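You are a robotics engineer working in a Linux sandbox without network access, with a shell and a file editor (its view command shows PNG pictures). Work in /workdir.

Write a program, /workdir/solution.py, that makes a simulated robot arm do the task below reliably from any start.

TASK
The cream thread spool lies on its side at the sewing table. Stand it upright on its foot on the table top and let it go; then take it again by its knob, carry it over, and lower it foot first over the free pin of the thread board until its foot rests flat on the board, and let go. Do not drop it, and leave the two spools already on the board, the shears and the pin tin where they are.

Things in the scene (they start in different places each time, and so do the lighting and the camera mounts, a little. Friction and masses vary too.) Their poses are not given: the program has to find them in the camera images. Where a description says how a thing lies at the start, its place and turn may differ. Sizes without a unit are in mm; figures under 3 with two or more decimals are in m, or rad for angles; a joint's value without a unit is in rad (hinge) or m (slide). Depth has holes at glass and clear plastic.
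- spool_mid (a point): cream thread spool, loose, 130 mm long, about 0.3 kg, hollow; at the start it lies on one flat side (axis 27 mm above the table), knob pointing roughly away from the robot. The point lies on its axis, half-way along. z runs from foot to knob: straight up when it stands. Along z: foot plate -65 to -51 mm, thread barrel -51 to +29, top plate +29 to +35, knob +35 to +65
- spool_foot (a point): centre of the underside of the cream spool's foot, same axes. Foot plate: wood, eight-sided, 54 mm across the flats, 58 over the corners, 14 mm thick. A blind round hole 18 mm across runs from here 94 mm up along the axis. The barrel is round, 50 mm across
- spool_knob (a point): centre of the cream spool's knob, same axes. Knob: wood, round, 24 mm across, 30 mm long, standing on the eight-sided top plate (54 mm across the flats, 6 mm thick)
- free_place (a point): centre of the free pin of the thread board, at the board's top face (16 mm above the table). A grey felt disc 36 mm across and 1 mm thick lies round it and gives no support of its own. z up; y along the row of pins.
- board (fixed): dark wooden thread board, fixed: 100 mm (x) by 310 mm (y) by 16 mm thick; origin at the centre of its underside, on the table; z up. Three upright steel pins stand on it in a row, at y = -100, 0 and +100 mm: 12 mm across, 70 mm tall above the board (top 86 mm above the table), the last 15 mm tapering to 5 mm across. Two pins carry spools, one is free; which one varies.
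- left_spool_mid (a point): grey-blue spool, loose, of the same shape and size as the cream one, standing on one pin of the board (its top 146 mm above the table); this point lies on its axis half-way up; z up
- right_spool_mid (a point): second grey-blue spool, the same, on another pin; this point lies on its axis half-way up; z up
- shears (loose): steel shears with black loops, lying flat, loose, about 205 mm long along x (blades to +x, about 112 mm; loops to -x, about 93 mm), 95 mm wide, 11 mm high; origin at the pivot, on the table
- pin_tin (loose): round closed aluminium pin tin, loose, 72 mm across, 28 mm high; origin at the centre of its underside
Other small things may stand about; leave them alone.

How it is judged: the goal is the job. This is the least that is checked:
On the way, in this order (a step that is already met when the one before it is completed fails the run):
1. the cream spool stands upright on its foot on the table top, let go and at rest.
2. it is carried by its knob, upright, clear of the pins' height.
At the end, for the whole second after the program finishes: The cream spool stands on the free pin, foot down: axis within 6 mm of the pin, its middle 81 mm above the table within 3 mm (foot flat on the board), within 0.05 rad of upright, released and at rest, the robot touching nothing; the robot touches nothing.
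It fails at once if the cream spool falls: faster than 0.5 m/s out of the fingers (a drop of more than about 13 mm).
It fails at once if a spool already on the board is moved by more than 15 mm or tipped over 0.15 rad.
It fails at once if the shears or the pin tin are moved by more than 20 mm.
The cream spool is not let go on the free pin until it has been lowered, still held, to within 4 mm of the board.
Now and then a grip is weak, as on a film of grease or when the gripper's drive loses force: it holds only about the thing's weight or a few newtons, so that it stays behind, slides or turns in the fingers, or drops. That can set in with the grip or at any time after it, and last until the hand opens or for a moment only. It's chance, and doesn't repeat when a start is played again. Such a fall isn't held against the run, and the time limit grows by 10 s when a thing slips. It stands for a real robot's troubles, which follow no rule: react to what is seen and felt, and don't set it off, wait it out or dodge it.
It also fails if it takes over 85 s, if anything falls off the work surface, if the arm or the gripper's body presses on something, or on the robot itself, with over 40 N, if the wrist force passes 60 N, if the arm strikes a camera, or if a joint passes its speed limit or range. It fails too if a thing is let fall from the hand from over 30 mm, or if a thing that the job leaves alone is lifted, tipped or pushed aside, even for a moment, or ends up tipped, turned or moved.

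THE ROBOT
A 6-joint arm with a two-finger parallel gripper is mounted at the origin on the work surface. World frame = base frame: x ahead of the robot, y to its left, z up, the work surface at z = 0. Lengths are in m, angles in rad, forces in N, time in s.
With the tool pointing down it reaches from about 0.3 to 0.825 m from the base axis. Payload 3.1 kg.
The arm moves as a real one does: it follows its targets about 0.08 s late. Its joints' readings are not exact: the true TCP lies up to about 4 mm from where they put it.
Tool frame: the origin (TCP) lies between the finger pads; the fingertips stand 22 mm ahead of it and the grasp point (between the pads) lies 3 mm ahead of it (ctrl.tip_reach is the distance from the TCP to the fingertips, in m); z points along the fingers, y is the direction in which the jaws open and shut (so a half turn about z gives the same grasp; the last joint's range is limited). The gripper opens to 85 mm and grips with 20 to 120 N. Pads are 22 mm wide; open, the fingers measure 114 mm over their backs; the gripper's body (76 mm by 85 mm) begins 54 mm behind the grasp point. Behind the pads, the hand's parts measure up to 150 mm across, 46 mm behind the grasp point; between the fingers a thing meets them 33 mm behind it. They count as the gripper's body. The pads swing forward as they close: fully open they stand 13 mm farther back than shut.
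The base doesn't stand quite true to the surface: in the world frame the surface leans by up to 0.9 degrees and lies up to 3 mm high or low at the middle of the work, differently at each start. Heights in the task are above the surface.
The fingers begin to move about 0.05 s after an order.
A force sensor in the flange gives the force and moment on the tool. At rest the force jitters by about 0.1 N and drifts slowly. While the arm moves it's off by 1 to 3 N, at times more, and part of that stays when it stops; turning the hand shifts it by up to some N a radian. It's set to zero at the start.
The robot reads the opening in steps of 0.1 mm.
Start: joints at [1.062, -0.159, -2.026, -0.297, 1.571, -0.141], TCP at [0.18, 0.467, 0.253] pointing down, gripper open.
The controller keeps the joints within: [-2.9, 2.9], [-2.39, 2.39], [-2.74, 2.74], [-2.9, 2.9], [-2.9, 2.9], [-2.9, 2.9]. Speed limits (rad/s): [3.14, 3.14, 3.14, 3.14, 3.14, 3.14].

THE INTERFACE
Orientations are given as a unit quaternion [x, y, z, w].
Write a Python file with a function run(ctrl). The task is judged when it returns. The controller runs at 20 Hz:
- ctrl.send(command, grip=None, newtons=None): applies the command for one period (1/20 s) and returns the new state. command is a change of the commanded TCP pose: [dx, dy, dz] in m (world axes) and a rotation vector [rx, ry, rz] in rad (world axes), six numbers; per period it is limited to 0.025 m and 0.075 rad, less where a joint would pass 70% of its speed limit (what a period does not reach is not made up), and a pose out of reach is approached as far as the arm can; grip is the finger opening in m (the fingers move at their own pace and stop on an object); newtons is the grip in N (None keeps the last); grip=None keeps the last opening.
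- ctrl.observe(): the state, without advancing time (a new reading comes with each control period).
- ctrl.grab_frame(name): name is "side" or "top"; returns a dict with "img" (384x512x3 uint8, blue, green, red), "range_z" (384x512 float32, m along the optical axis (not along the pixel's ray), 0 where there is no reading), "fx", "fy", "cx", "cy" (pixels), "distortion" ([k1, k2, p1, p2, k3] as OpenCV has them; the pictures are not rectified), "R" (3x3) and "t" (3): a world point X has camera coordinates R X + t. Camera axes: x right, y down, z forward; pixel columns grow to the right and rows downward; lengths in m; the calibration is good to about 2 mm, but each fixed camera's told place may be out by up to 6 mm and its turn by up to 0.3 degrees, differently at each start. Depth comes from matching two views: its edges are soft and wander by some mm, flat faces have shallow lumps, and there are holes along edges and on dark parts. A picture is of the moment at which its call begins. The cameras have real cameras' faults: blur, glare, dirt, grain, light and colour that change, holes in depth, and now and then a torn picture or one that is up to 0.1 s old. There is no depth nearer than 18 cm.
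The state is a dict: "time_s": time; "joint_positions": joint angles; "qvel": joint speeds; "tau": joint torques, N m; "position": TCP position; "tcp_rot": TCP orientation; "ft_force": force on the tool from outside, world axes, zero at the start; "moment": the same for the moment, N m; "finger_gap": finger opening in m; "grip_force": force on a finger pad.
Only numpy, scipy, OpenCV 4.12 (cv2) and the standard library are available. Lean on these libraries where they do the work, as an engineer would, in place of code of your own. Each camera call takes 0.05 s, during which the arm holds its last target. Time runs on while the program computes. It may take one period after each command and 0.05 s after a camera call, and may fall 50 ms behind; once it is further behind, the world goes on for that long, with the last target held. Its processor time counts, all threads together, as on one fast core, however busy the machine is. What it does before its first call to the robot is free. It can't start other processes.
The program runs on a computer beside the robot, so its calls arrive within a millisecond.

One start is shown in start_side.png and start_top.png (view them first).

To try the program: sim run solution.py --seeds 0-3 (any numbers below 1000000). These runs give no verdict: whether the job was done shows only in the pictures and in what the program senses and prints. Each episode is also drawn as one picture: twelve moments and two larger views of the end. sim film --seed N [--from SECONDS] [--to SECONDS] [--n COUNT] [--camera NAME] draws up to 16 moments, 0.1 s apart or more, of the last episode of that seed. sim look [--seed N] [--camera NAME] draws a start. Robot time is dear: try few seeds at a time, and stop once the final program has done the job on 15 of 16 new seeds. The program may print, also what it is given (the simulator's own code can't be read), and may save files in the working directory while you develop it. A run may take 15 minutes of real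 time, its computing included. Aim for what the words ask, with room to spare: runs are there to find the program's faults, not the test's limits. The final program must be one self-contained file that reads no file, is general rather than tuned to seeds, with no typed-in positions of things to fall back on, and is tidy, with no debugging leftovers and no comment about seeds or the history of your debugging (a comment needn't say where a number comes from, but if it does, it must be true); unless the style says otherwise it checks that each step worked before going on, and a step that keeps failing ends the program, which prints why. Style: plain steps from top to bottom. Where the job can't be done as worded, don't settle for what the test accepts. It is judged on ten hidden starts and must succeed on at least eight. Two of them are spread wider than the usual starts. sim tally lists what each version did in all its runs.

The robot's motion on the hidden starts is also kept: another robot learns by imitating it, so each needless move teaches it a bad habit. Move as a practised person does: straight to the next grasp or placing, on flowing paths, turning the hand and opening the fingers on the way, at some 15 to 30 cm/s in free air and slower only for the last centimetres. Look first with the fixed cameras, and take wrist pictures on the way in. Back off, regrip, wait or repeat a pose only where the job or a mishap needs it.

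View /workdir/start_side.png

View /workdir/start_top.png

```bash
cd /workdir; ls -la; sim --help; sim run --help; sim look --help; nproc; python3 -c "import matplotlib; print('mpl')"
```

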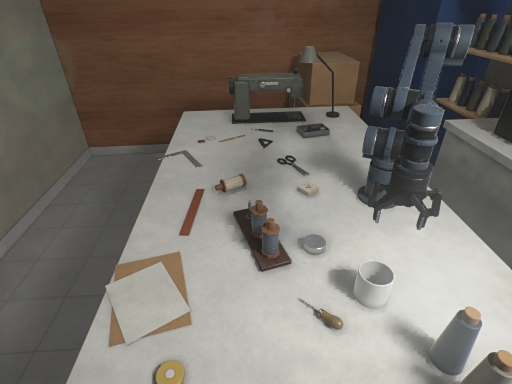

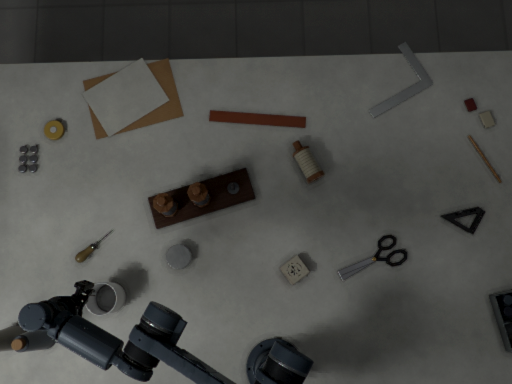

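```text
total 440
drwxr-xr-x  3 agent agent   4096 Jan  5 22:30 .
drwxr-xr-x 23 root  root    4096 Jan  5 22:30 ..
drwxr-xr-x  2 agent agent   4096 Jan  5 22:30 pics
-rw-r--r--  1 agent agent 231457 Jan  1  1970 start_side.png
-rw-r--r--  1 agent agent 202225 Jan  1  1970 start_top.png
usage: sim [-h] {run,look,film,tally} ...

positional arguments:
  {run,look,film,tally}

options:
  -h, --help            show this help message and exit
usage: sim run [-h] [--seeds SEEDS] [--film] program

positional arguments:
  program

options:
  -h, --help     show this help message and exit
  --seeds SEEDS
  --film
usage: sim look [-h] [--seed SEED] [--camera CAMERA]

options:
  -h, --help       show this help message and exit
  --seed SEED
  --camera CAMERA
4
Traceback (most recent call last):
  File "<string>", line 1, in <module>
    import matplotlib; print('mpl')
    ^^^^^^^^^^^^^^^^^
ModuleNotFoundError: No module named 'matplotlib'
```

```bash
cd /workdir; mkdir -p data; cat > cap.py <<'E'
import numpy as np, pickle, time, os
def run(ctrl):
    fr={n:[] for n in('top','side')}
    for i in range(3):
        for n in fr: fr[n].append(ctrl.grab_frame(n))
    s=ctrl.observe()
    name='data/cap_%d.pkl'%(abs(fr['top'][0]['t'][0])*1e9%1e6)
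    pickle.dump((fr,s),open(name,'wb'))
    print(name,s,ctrl.tip_reach,[a for a in dir(ctrl) if a[0]!='_'])
    for n in fr: print({k:v for k,v in fr[n][0].items() if k not in('img','range_z')}, -np.array(fr[n][0]['R']).T@fr[n][0]['t'])
E
time sim run cap.py --seeds 0-7; ls pics data; sim tally
```

```text
seed 0: ran (1.6 s)
  peaks (forces smoothed over 0.04 s; joint_speed as a share of its limit): {'wrist_N': 0.07, 'joint_speed': 0.0}
  printed:
    data/cap_345914.pkl {'time_s': 0.3, 'joint_positions': array([ 1.06274624, -0.15859254, -2.03291662, -0.28943728,  1.57259297,
           -0.14099824]), 'qvel': array([-0.00041472,  0.00149543,  0.00016017,  0.00128561, -0.00096004,
           -0.00045883]), 'tau': array([-3.80736896e-02, -2.38344120e+01,  1.82240711e+01, -4.44450187e+00,
           -9.60805585e-03, -2.84675309e-02]), 'position': array([0.17728006, 0.46365605, 0.24811416]), 'tcp_rot': array([ 0.82425982,  0.56616721, -0.00670962,  0.00232864]), 'ft_force': array([-0.17628515, -0.27771649, -0.02312686]), 'moment': array([-0.01391401,  0.00085023,  0.00747301]), 'grip_force': 0.0, 'finger_gap': 0.085396} 0.022 ['IKError', 'grab_frame', 'observe', 'send', 'tip_reach']
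    {'fx': 486.6346666666667, 'fy': 486.12266666666665, 'cx': 252.25733333333332, 'cy': 194.01733333333334, 'distortion': array([0., 0., 0., 0., 0.]), 'R': array([[-0.00729293, -0.99994711, -0.00725215],
           [-0.9819953 ,  0.00853065, -0.18871261],
           [ 0.1887645 ,  0.00574531, -0.98200558]]), 't': array([0.03234591, 0.50792952, 1.35616468])} [0.24302456 0.02021965 1.42784856]
    {'fx': 312.088, 'fy': 311.704, 'cx': 254.596, 'cy': 193.084, 'distortion': array([-5.351e-02,  6.217e-02,  3.000e-05,  8.800e-04, -2.040e-02]), 'R': array([[-0.99878857,  0.04556102,  0.01859018],
           [ 0.00834002,  0.5290597 , -0.84854362],
           [-0.04849583, -0.84736062, -0.52879876]]), 't': array([0.50099317, 0.04488535, 1.23473349])} [0.55989133 0.99969176 0.68169916]
seed 1: ran (1.6 s)
  peaks (forces smoothed over 0.04 s; joint_speed as a share of its limit): {'wrist_N': 0.01, 'joint_speed': 0.0}
  printed:
    data/cap_12458.pkl {'time_s': 0.3, 'joint_positions': array([ 1.06547329, -0.1586131 , -2.0328838 , -0.28923653,  1.572785  ,
           -0.14098756]), 'qvel': array([ 0.0006931 , -0.00027281, -0.00062495, -0.00056955, -0.00070855,
           -0.00027167]), 'tau': array([-1.94782883e-01, -2.34427094e+01,  1.82449524e+01, -4.38857803e+00,
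            7.77727296e-03, -3.25459112e-02]), 'position': array([0.17596381, 0.46412879, 0.24810114]), 'tcp_rot': array([ 0.82349002,  0.56728523, -0.00681519,  0.00228474]), 'ft_force': array([-0.20086279, -0.06265083, -0.05547813]), 'moment': array([-0.00210053, -0.00408493, -0.00583923]), 'grip_force': 0.0, 'finger_gap': 0.085396} 0.022 ['IKError', 'grab_frame', 'observe', 'send', 'tip_reach']
    {'fx': 486.6346666666667, 'fy': 486.12266666666665, 'cx': 252.25733333333332, 'cy': 194.01733333333334, 'distortion': array([0., 0., 0., 0., 0.]), 'R': array([[-1.98652745e-02, -9.99793255e-01, -4.33808224e-03],
           [-9.82835358e-01,  2.03239352e-02, -1.83361931e-01],
           [ 1.83412188e-01,  6.21085520e-04, -9.83035901e-01]]), 't': array([0.05501246, 0.50383639, 1.38018514])} [0.24313828 0.04390393 1.44939461]
    {'fx': 312.088, 'fy': 311.704, 'cx': 254.596, 'cy': 193.084, 'distortion': array([-5.351e-02,  6.217e-02,  3.000e-05,  8.800e-04, -2.040e-02]), 'R': array([[-0.99736227,  0.07230468, -0.00636599],
           [ 0.04353426,  0.5257087 , -0.84954996],
           [-0.05807978, -0.84758622, -0.52746976]]), 't': array([0.49687331, 0.01971392, 1.25831667])} [0.56778722 1.02024182 0.68363504]
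seed 2: ran (1.6 s)
  peaks (forces smoothed over 0.04 s; joint_speed as a share of its limit): {'wrist_N': 0.07, 'joint_speed': 0.0}
  printed:
    data/cap_909903.pkl {'time_s': 0.3, 'joint_positions': array([ 1.0619433 , -0.15857738, -2.03292402, -0.28943486,  1.57250743,
           -0.14098809]), 'qvel': array([-0.00074114, -0.00018302, -0.0014424 , -0.00133036, -0.00026357,
           -0.00113574]), 'tau': array([ 1.48190611e-02, -2.39255103e+01,  1.82167299e+01, -4.39218170e+00,
           -5.96741342e-03, -4.79762394e-02]), 'position': array([0.17766671, 0.46350244, 0.24810215]), 'tcp_rot': array([ 0.82448971,  0.56583228, -0.00670272,  0.00236984]), 'ft_force': array([ 0.08903987, -0.37971216, -0.15987843]), 'moment': array([-0.00245093,  0.00463369, -0.00398039]), 'grip_force': 0.0, 'finger_gap': 0.085396} 0.022 ['IKError', 'grab_frame', 'observe', 'send', 'tip_reach']
    {'fx': 486.6346666666667, 'fy': 486.12266666666665, 'cx': 252.25733333333332, 'cy': 194.01733333333334, 'distortion': array([0., 0., 0., 0., 0.]), 'R': array([[ 0.01432175, -0.99980875,  0.01331725],
           [-0.98066143, -0.01664487, -0.19500285],
           [ 0.19518722, -0.01026693, -0.98071226]]), 't': array([0.0219099 , 0.51182713, 1.37748499])} [0.23274788 0.04456755 1.45043238]
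    {'fx': 312.088, 'fy': 311.704, 'cx': 254.596, 'cy': 193.084, 'distortion': array([-5.351e-02,  6.217e-02,  3.000e-05,  8.800e-04, -2.040e-02]), 'R': array([[-0.99939361,  0.03479854,  0.00121289],
           [ 0.01797176,  0.54534733, -0.83801748],
           [-0.02982323, -0.83748752, -0.54564203]]), 't': array([0.51711602, 0.03667549, 1.25876208])} [0.55368368 1.01620177 0.71694099]
seed 3: ran (1.6 s)
  peaks (forces smoothed over 0.04 s; joint_speed as a share of its limit): {'wrist_N': 1.29, 'joint_speed': 0.01}
  printed:
    data/cap_952859.pkl {'time_s': 0.3, 'joint_positions': array([ 1.05742198, -0.1530138 , -2.03304091, -0.2893063 ,  1.56751119,
           -0.14097163]), 'qvel': array([ 0.00499053, -0.01323181,  0.01307531, -0.00916325,  0.00170283,
           -0.00082034]), 'tau': array([  0.28487867, -14.26295045,  18.19875367,  -4.39174329,
             0.02562209,  -0.05515448]), 'position': array([0.18067879, 0.46218159, 0.2452796 ]), 'tcp_rot': array([ 0.82573755,  0.56396415, -0.0082078 ,  0.00587983]), 'ft_force': array([-0.08477468,  0.10773094, -1.73987959]), 'moment': array([-0.0094691 , -0.00296194, -0.00194693]), 'grip_force': 0.0, 'finger_gap': 0.085396} 0.022 ['IKError', 'grab_frame', 'observe', 'send', 'tip_reach']
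    {'fx': 486.6346666666667, 'fy': 486.12266666666665, 'cx': 252.25733333333332, 'cy': 194.01733333333334, 'distortion': array([0., 0., 0., 0., 0.]), 'R': array([[ 0.02319629, -0.99969852, -0.00804942],
           [-0.98306577, -0.02134487, -0.18200574],
           [ 0.18177905,  0.01213496, -0.98326452]]), 't': array([0.04295286, 0.48818504, 1.38022615])} [0.22802545 0.03661116 1.44632563]
    {'fx': 312.088, 'fy': 311.704, 'cx': 254.596, 'cy': 193.084, 'distortion': array([-5.351e-02,  6.217e-02,  3.000e-05,  8.800e-04, -2.040e-02]), 'R': array([[-0.99888613,  0.04664772, -0.00710507],
           [ 0.02959679,  0.50212522, -0.86428832],
           [-0.03674944, -0.8635359 , -0.50294654]]), 't': array([0.48557177, 0.05171329, 1.24478612])} [0.52924555 1.02630015 0.67420608]
seed 4: ran (1.6 s)
  peaks (forces smoothed over 0.04 s; joint_speed as a share of its limit): {'wrist_N': 0.02, 'joint_speed': 0.0}
  printed:
    data/cap_39173.pkl {'time_s': 0.3, 'joint_positions': array([ 1.06448052, -0.15859666, -2.0262445 , -0.28922616,  1.57235711,
           -0.14102344]), 'qvel': array([ 0.00021354,  0.00034457,  0.00014795, -0.0005662 , -0.00076997,
           -0.00060618]), 'tau': array([-1.21128569e-01, -2.35383718e+01,  2.76379886e+01, -4.61964978e+00,
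            3.25021442e-02, -1.40848134e-02]), 'position': array([0.17752664, 0.46575565, 0.25171417]), 'tcp_rot': array([ 0.82377405,  0.5669049 , -0.00376108,  0.00099986]), 'ft_force': array([ 0.39055855, -0.36070299,  0.12888477]), 'moment': array([-0.01252397, -0.00642258, -0.00040001]), 'grip_force': 0.0, 'finger_gap': 0.085396} 0.022 ['IKError', 'grab_frame', 'observe', 'send', 'tip_reach']
    {'fx': 486.6346666666667, 'fy': 486.12266666666665, 'cx': 252.25733333333332, 'cy': 194.01733333333334, 'distortion': array([0., 0., 0., 0., 0.]), 'R': array([[ 0.08143391, -0.99666418,  0.00538842],
           [-0.97881412, -0.08099213, -0.18805104],
           [ 0.18786015,  0.01003947, -0.98214448]]), 't': array([0.00603917, 0.51026639, 1.383781  ])} [0.23900685 0.03345416 1.45499645]
    {'fx': 312.088, 'fy': 311.704, 'cx': 254.596, 'cy': 193.084, 'distortion': array([-5.351e-02,  6.217e-02,  3.000e-05,  8.800e-04, -2.040e-02]), 'R': array([[-0.99561662,  0.09232324,  0.01496574],
           [ 0.03652772,  0.53113489, -0.84649953],
           [-0.0861004 , -0.84224233, -0.53217908]]), 't': array([0.47627125, 0.04291311, 1.25991567])} [0.5810953  0.99439076 0.69969894]
seed 5: ran (1.6 s)
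  peaks (forces smoothed over 0.04 s; joint_speed as a share of its limit): {'wrist_N': 0.07, 'joint_speed': 0.0}
  printed:
    data/cap_298419.pkl {'time_s': 0.3, 'joint_positions': array([ 1.06299103, -0.15861197, -2.03292451, -0.28940934,  1.57282349,
           -0.14099818]), 'qvel': array([-0.00131149, -0.0007403 ,  0.00064808, -0.00122773, -0.00110991,
            0.00096753]), 'tau': array([-1.27132021e-02, -2.39746497e+01,  1.81690118e+01, -4.36344121e+00,
            2.61652652e-02, -8.64936382e-03]), 'position': array([0.17711989, 0.46371538, 0.24811379]), 'tcp_rot': array([ 0.82419086,  0.5662673 , -0.00676794,  0.00222988]), 'ft_force': array([ 0.06155936, -0.21696069, -0.08827663]), 'moment': array([-0.01766772, -0.00987965,  0.00544316]), 'grip_force': 0.0, 'finger_gap': 0.085396} 0.022 ['IKError', 'grab_frame', 'observe', 'send', 'tip_reach']
    {'fx': 486.6346666666667, 'fy': 486.12266666666665, 'cx': 252.25733333333332, 'cy': 194.01733333333334, 'distortion': array([0., 0., 0., 0., 0.]), 'R': array([[-1.60193874e-02, -9.99871620e-01,  3.50736236e-04],
           [-9.82520757e-01,  1.56763345e-02, -1.85491820e-01],
           [ 1.85462508e-01, -3.31607096e-03, -9.82645746e-01]]), 't': array([0.03929842, 0.49729882, 1.36812493])} [0.23550006 0.03603435 1.43661322]
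    {'fx': 312.088, 'fy': 311.704, 'cx': 254.596, 'cy': 193.084, 'distortion': array([-5.351e-02,  6.217e-02,  3.000e-05,  8.800e-04, -2.040e-02]), 'R': array([[-0.99783085,  0.06211143, -0.02181197],
           [ 0.05127493,  0.52550817, -0.84924204],
           [-0.04128527, -0.84851832, -0.52755302]]), 't': array([0.49408108, 0.03939965, 1.24780307])} [0.54250502 1.00739084 0.702519  ]
seed 6: ran (1.6 s)
  peaks (forces smoothed over 0.04 s; joint_speed as a share of its limit): {'wrist_N': 1.35, 'joint_speed': 0.01}
  printed:
    data/cap_450493.pkl {'time_s': 0.3, 'joint_positions': array([ 1.06650425, -0.15303597, -2.0330163 , -0.28935001,  1.57288856,
           -0.14100098]), 'qvel': array([ 0.00722225, -0.01462813,  0.01320914, -0.00708249,  0.0021275 ,
           -0.00041848]), 'tau': array([-1.80051781e-01, -1.40463378e+01,  1.82296884e+01, -4.45770739e+00,
           -6.21670083e-03, -8.54020383e-02]), 'position': array([0.17549091, 0.46436538, 0.24531207]), 'tcp_rot': array([ 0.82317588,  0.56769889, -0.00934082,  0.00349094]), 'ft_force': array([ 0.06715882, -0.61494032, -0.88687388]), 'moment': array([-0.00856901, -0.0308181 ,  0.00429901]), 'grip_force': 0.0, 'finger_gap': 0.085396} 0.022 ['IKError', 'grab_frame', 'observe', 'send', 'tip_reach']
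    {'fx': 486.6346666666667, 'fy': 486.12266666666665, 'cx': 252.25733333333332, 'cy': 194.01733333333334, 'distortion': array([0., 0., 0., 0., 0.]), 'R': array([[ 1.26265288e-02, -9.99919473e-01,  1.27182226e-03],
           [-9.86118852e-01, -1.26628374e-02, -1.65557427e-01],
           [ 1.65560200e-01,  8.36247717e-04, -9.86199331e-01]]), 't': array([0.01945049, 0.51329614, 1.37859387])} [0.27768513 0.02479587 1.4445236 ]
    {'fx': 312.088, 'fy': 311.704, 'cx': 254.596, 'cy': 193.084, 'distortion': array([-5.351e-02,  6.217e-02,  3.000e-05,  8.800e-04, -2.040e-02]), 'R': array([[-0.9975043 ,  0.06332116,  0.0312348 ],
           [ 0.00568572,  0.51298515, -0.85837865],
           [-0.07037652, -0.8560588 , -0.51206492]]), 't': array([0.48071162, 0.07263451, 1.25203941])} [0.5672131  1.00411971 0.68845844]
seed 7: ran (1.6 s)
  peaks (forces smoothed over 0.04 s; joint_speed as a share of its limit): {'wrist_N': 0.05, 'joint_speed': 0.0}
  printed:
    data/cap_613393.pkl {'time_s': 0.3, 'joint_positions': array([ 1.06051868, -0.15861309, -2.03293026, -0.28940024,  1.57241708,
           -0.14102581]), 'qvel': array([ 4.19305237e-04,  5.18732658e-05, -3.21012108e-04, -5.53027263e-04,
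           -1.17450922e-03,  1.50681654e-03]), 'tau': array([ 1.73920468e-02, -2.40369641e+01,  1.82164369e+01, -4.41359313e+00,
            7.69507215e-03,  1.39557616e-02]), 'position': array([0.17833862, 0.46323096, 0.24810919]), 'tcp_rot': array([ 0.82488173,  0.56526067, -0.00668671,  0.00240656]), 'ft_force': array([-0.12464138, -0.008055  ,  0.21447296]), 'moment': array([0.01389073, 0.00770099, 0.00346761]), 'grip_force': 0.0, 'finger_gap': 0.085396} 0.022 ['IKError', 'grab_frame', 'observe', 'send', 'tip_reach']
    {'fx': 486.6346666666667, 'fy': 486.12266666666665, 'cx': 252.25733333333332, 'cy': 194.01733333333334, 'distortion': array([0., 0., 0., 0., 0.]), 'R': array([[ 0.02948056, -0.99935947, -0.02028674],
           [-0.97792431, -0.024636  , -0.20750206],
           [ 0.20686937,  0.02595617, -0.9780242 ]]), 't': array([0.03861339, 0.5042481 , 1.35390482])} [0.21189671 0.01586913 1.42956754]
    {'fx': 312.088, 'fy': 311.704, 'cx': 254.596, 'cy': 193.084, 'distortion': array([-5.351e-02,  6.217e-02,  3.000e-05,  8.800e-04, -2.040e-02]), 'R': array([[-0.9969571 ,  0.07179955, -0.03035413],
           [ 0.06522666,  0.55513756, -0.82919707],
           [-0.04268526, -0.8286538 , -0.55813157]]), 't': array([ 0.48486704, -0.00158248,  1.23877787])} [0.5363724  0.99258325 0.70480657]
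8 run
data:
cap_12458.pkl
cap_298419.pkl
cap_345914.pkl
cap_39173.pkl
cap_450493.pkl
cap_613393.pkl
cap_909903.pkl
cap_952859.pkl

pics:
version 1, cap.py: 8 runs, on seeds 0-7; peak wrist force 1 N, highest fall 0 mm, largest shift of a thing to be left alone 0 mm
The program as it stands hasn't run.

real	0m12.933s
user	0m0.024s
sys	0m0.010s
```

```bash
cd /workdir; i=0; for n in 345914 12458 909903 952859 39173 298419 450493 613393; do mv data/cap_$n.pkl data/s$i.pkl; i=$((i+1)); done
cat > v.py <<'E'
import pickle,cv2,numpy as np
for cam,box in(('top',(96,80,416,320)),('side',(130,120,390,315))):
    ims=[]
    for i in range(8):
        f=pickle.load(open(f'data/s{i}.pkl','rb'))[0][cam][0]
        ims.append(cv2.resize(f['img'][box[1]:box[3],box[0]:box[2]],(640,480),interpolation=cv2.INTER_CUBIC))
    ims.append(ims[0]*0)
    cv2.imwrite(f'pics/all_{cam}.png',np.vstack([np.hstack(ims[i:i+3]) for i in(0,3,6)]))
E
python3 v.py
```

View /workdir/pics/all_top.png

View /workdir/pics/all_side.png

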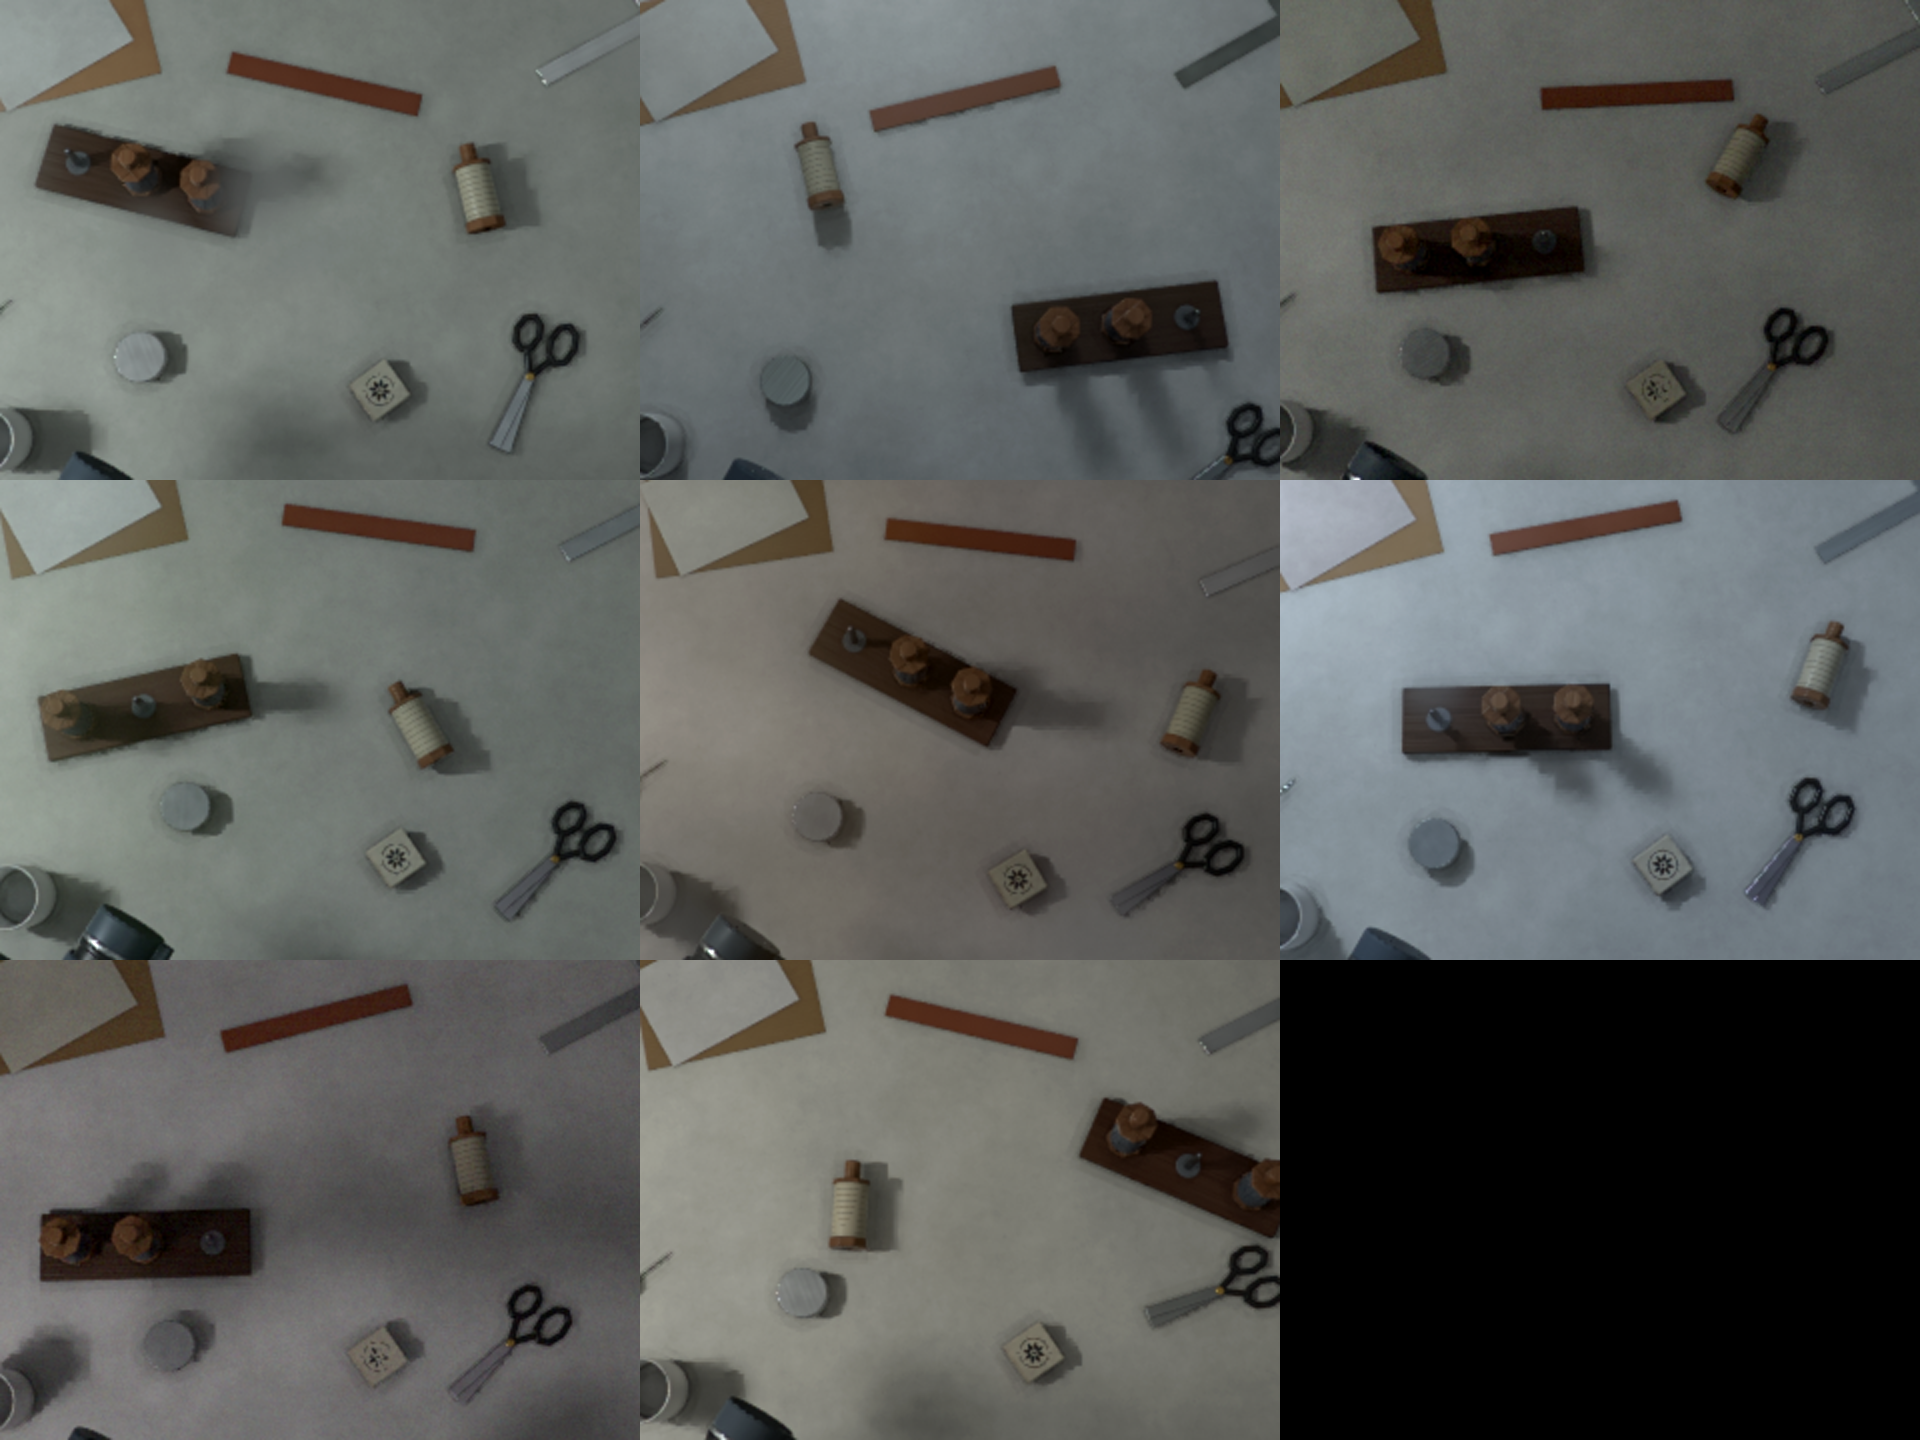

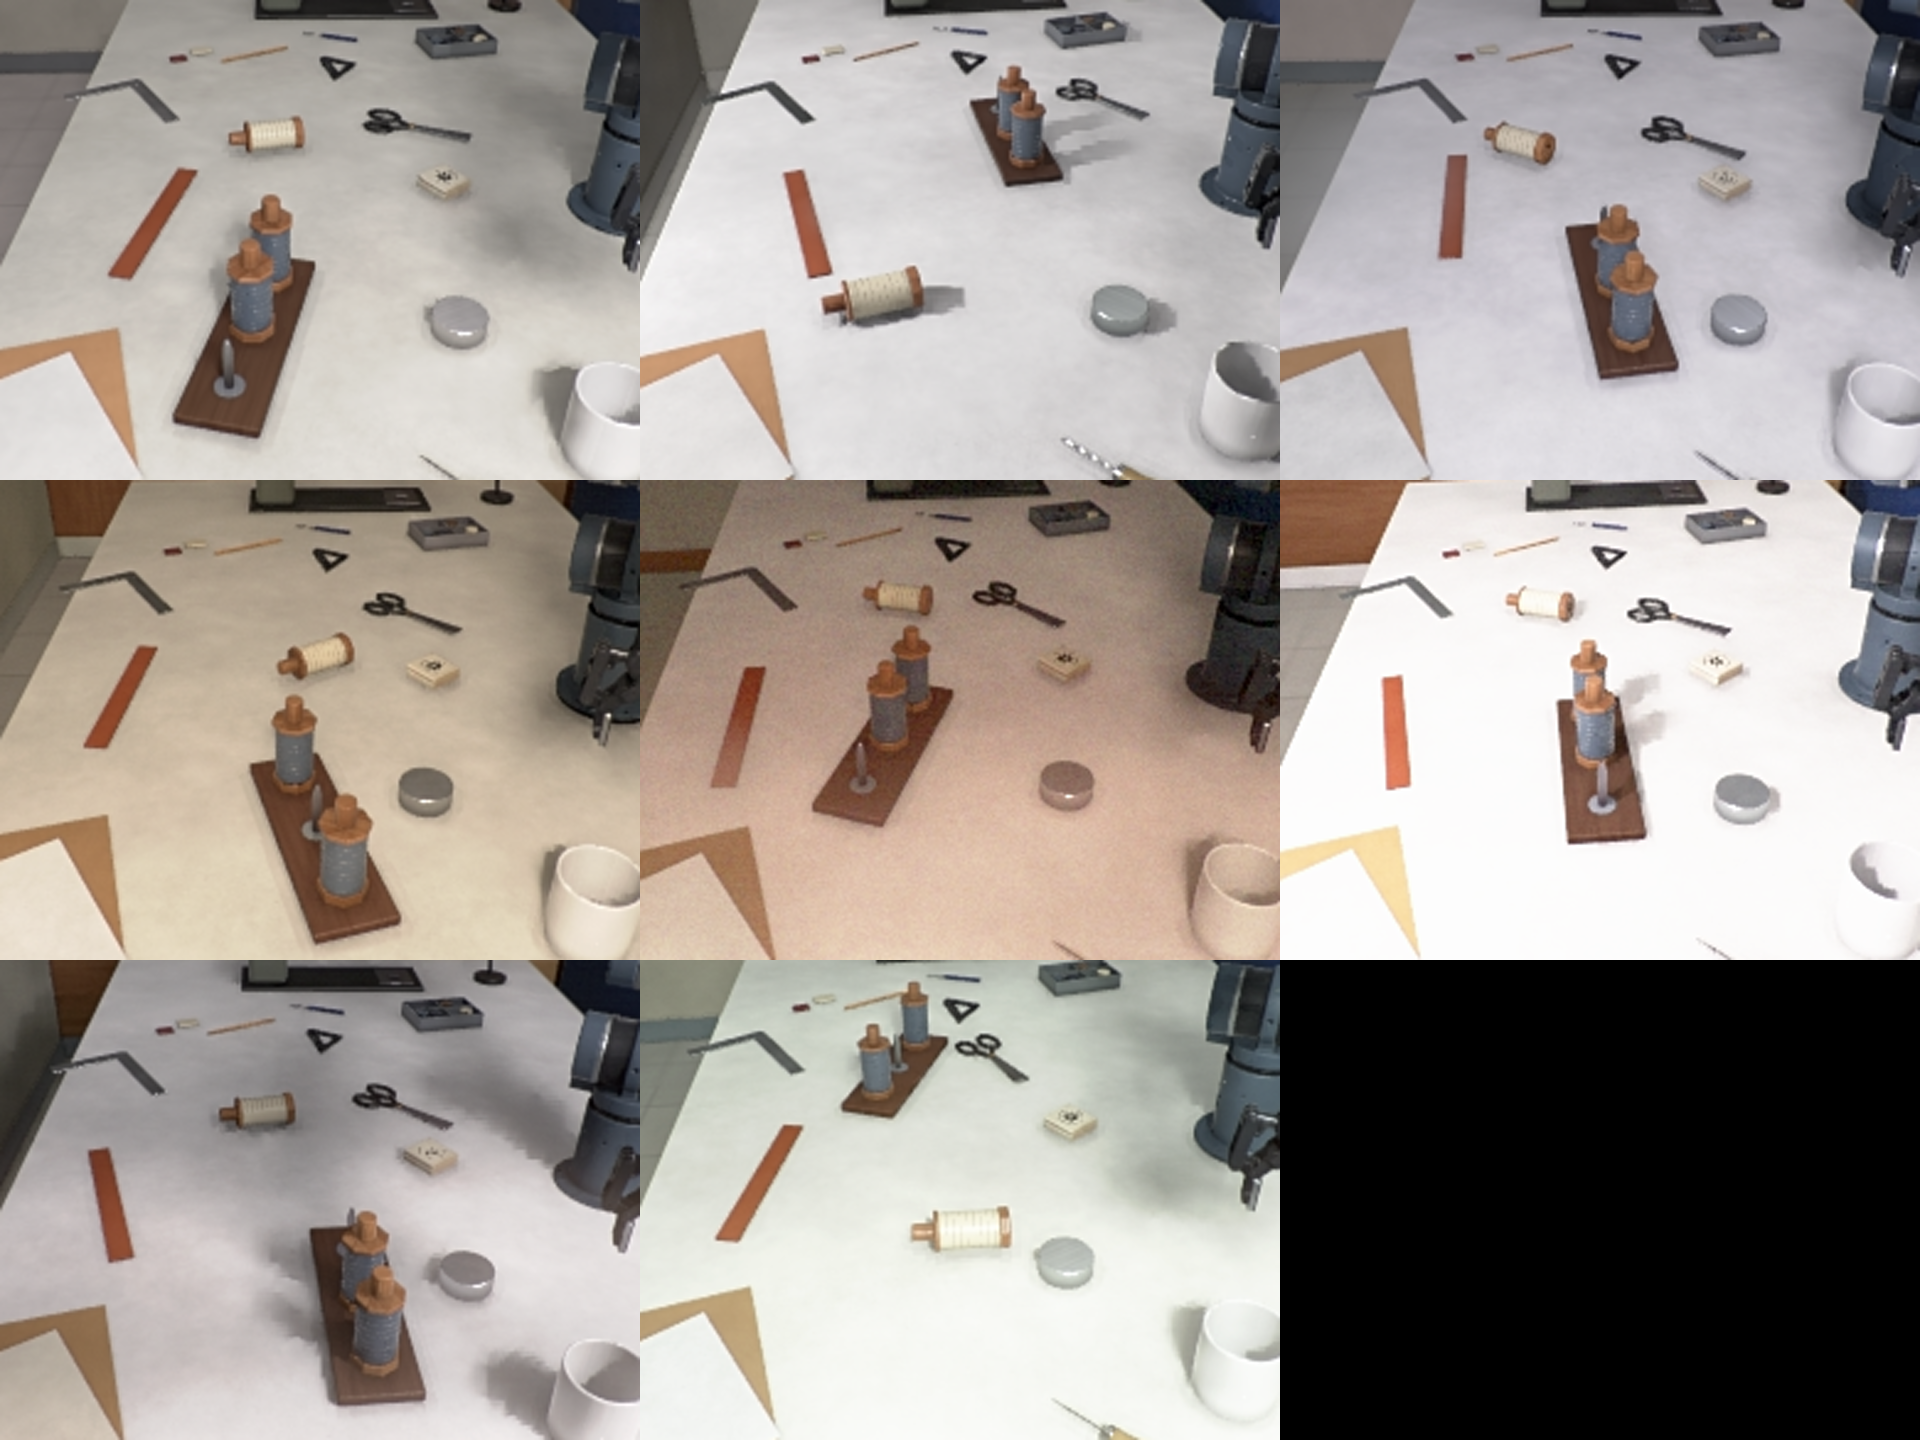

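```bash
cd /workdir; cat > v2.py <<'E'
import pickle,cv2,numpy as np
def cloud(f,z):
    K=np.array([[f['fx'],0,f['cx']],[0,f['fy'],f['cy']],[0,0,1]])
    u,v=np.meshgrid(np.arange(512.),np.arange(384.))
    n=cv2.undistortPoints(np.dstack([u,v]).reshape(-1,1,2),K,f['distortion']).reshape(384,512,2)
    return (np.dstack([n*z[...,None],z])-f['t'])@f['R']
for cam,box in(('top',(96,80,416,320)),('side',(130,120,390,315))):
    ims=[]
    for i in range(8):
        fs=pickle.load(open(f'data/s{i}.pkl','rb'))[0][cam];f=fs[0]
        z=f['range_z'];P=cloud(f,z)
        m=(z>0)&(abs(P[...,2])<.03)&(P[...,0]>.2)&(P[...,0]<.85)&(abs(P[...,1])<.5)
        Q=P[m];A=np.c_[Q[:,0]-.55,Q[:,1],np.ones(len(Q))];k=np.ones(len(Q),bool)
        for t in(.01,.006,.004,.004):
            c=np.linalg.lstsq(A[k],Q[k,2],rcond=None)[0];r=Q[:,2]-A@c;k=abs(r)<t
        d=(fs[1]['range_z']-z)[m&(fs[1]['range_z']>0)]
        print(cam,i,np.round(c*[57.3,57.3,1000],2),r[k].std(),np.median(abs(d)),np.median(d))
        h=P[...,2]-c[0]*(P[...,0]-.55)-c[1]*P[...,1]-c[2]
        im=cv2.applyColorMap(np.uint8(np.interp(h,[-.01,.02,.06,.16],[0,100,180,255])),cv2.COLORMAP_TURBO);im[z==0]=0
        ims.append(cv2.resize(im[box[1]:box[3],box[0]:box[2]],(640,480),interpolation=cv2.INTER_NEAREST))
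    ims.append(ims[0]*0)
    cv2.imwrite(f'pics/all_{cam}.png',np.vstack([np.hstack(ims[i:i+3]) for i in(0,3,6)]))
E
python3 v2.py
```

View /workdir/pics/all_top.png

View /workdir/pics/all_side.png

```text
top 0 [-0.1   0.57  0.07] 0.002149446583328537 0.0034104586 9.1433525e-05
top 1 [-0.83  0.2  -2.38] 0.002176349480931258 0.0035049915 4.506111e-05
top 2 [0.41 0.65 2.31] 0.0021860132899406805 0.0034879446 0.00029098988
top 3 [0.83 0.12 5.09] 0.0021841002933275008 0.0034604073 -0.00013524294
top 4 [-0.54 -0.15 -7.96] 0.002181850795655633 0.0034809709 0.00024461746
top 5 [-1.000e-02  7.800e-01 -1.132e+01] 0.002181998518797307 0.0034012794 -0.00011026859
top 6 [-0.65 -0.04  9.45] 0.0021619183748851694 0.003384173 0.000114142895
top 7 [ 0.64  0.71 -0.8 ] 0.002157549584792313 0.0034093857 -3.4570694e-05
side 0 [-0.09  0.67 -2.04] 0.002025907262958408 0.0028711557 0.000101566315
side 1 [-0.78 -0.13 -3.23] 0.001963587719639452 0.002882719 -0.00017774105
side 2 [ 0.51  0.74 -4.8 ] 0.001990164156811862 0.0029238164 0.00020098686
side 3 [ 1.04 -0.02  5.76] 0.0019751896172788214 0.0028511882 -0.00030514598
side 4 [-0.5   0.03 -4.53] 0.0019982764292934855 0.0027903318 -0.00031137466
side 5 [ 0.17  0.88 -0.99] 0.0019825771648876475 0.0030089319 -6.5505505e-05
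side 6 [-0.22  0.17  5.98] 0.0019944421441072777 0.0027813911 -0.00032305717
side 7 [0.56 0.65 4.65] 0.0020159146855093703 0.002939403 -0.00012677908
```

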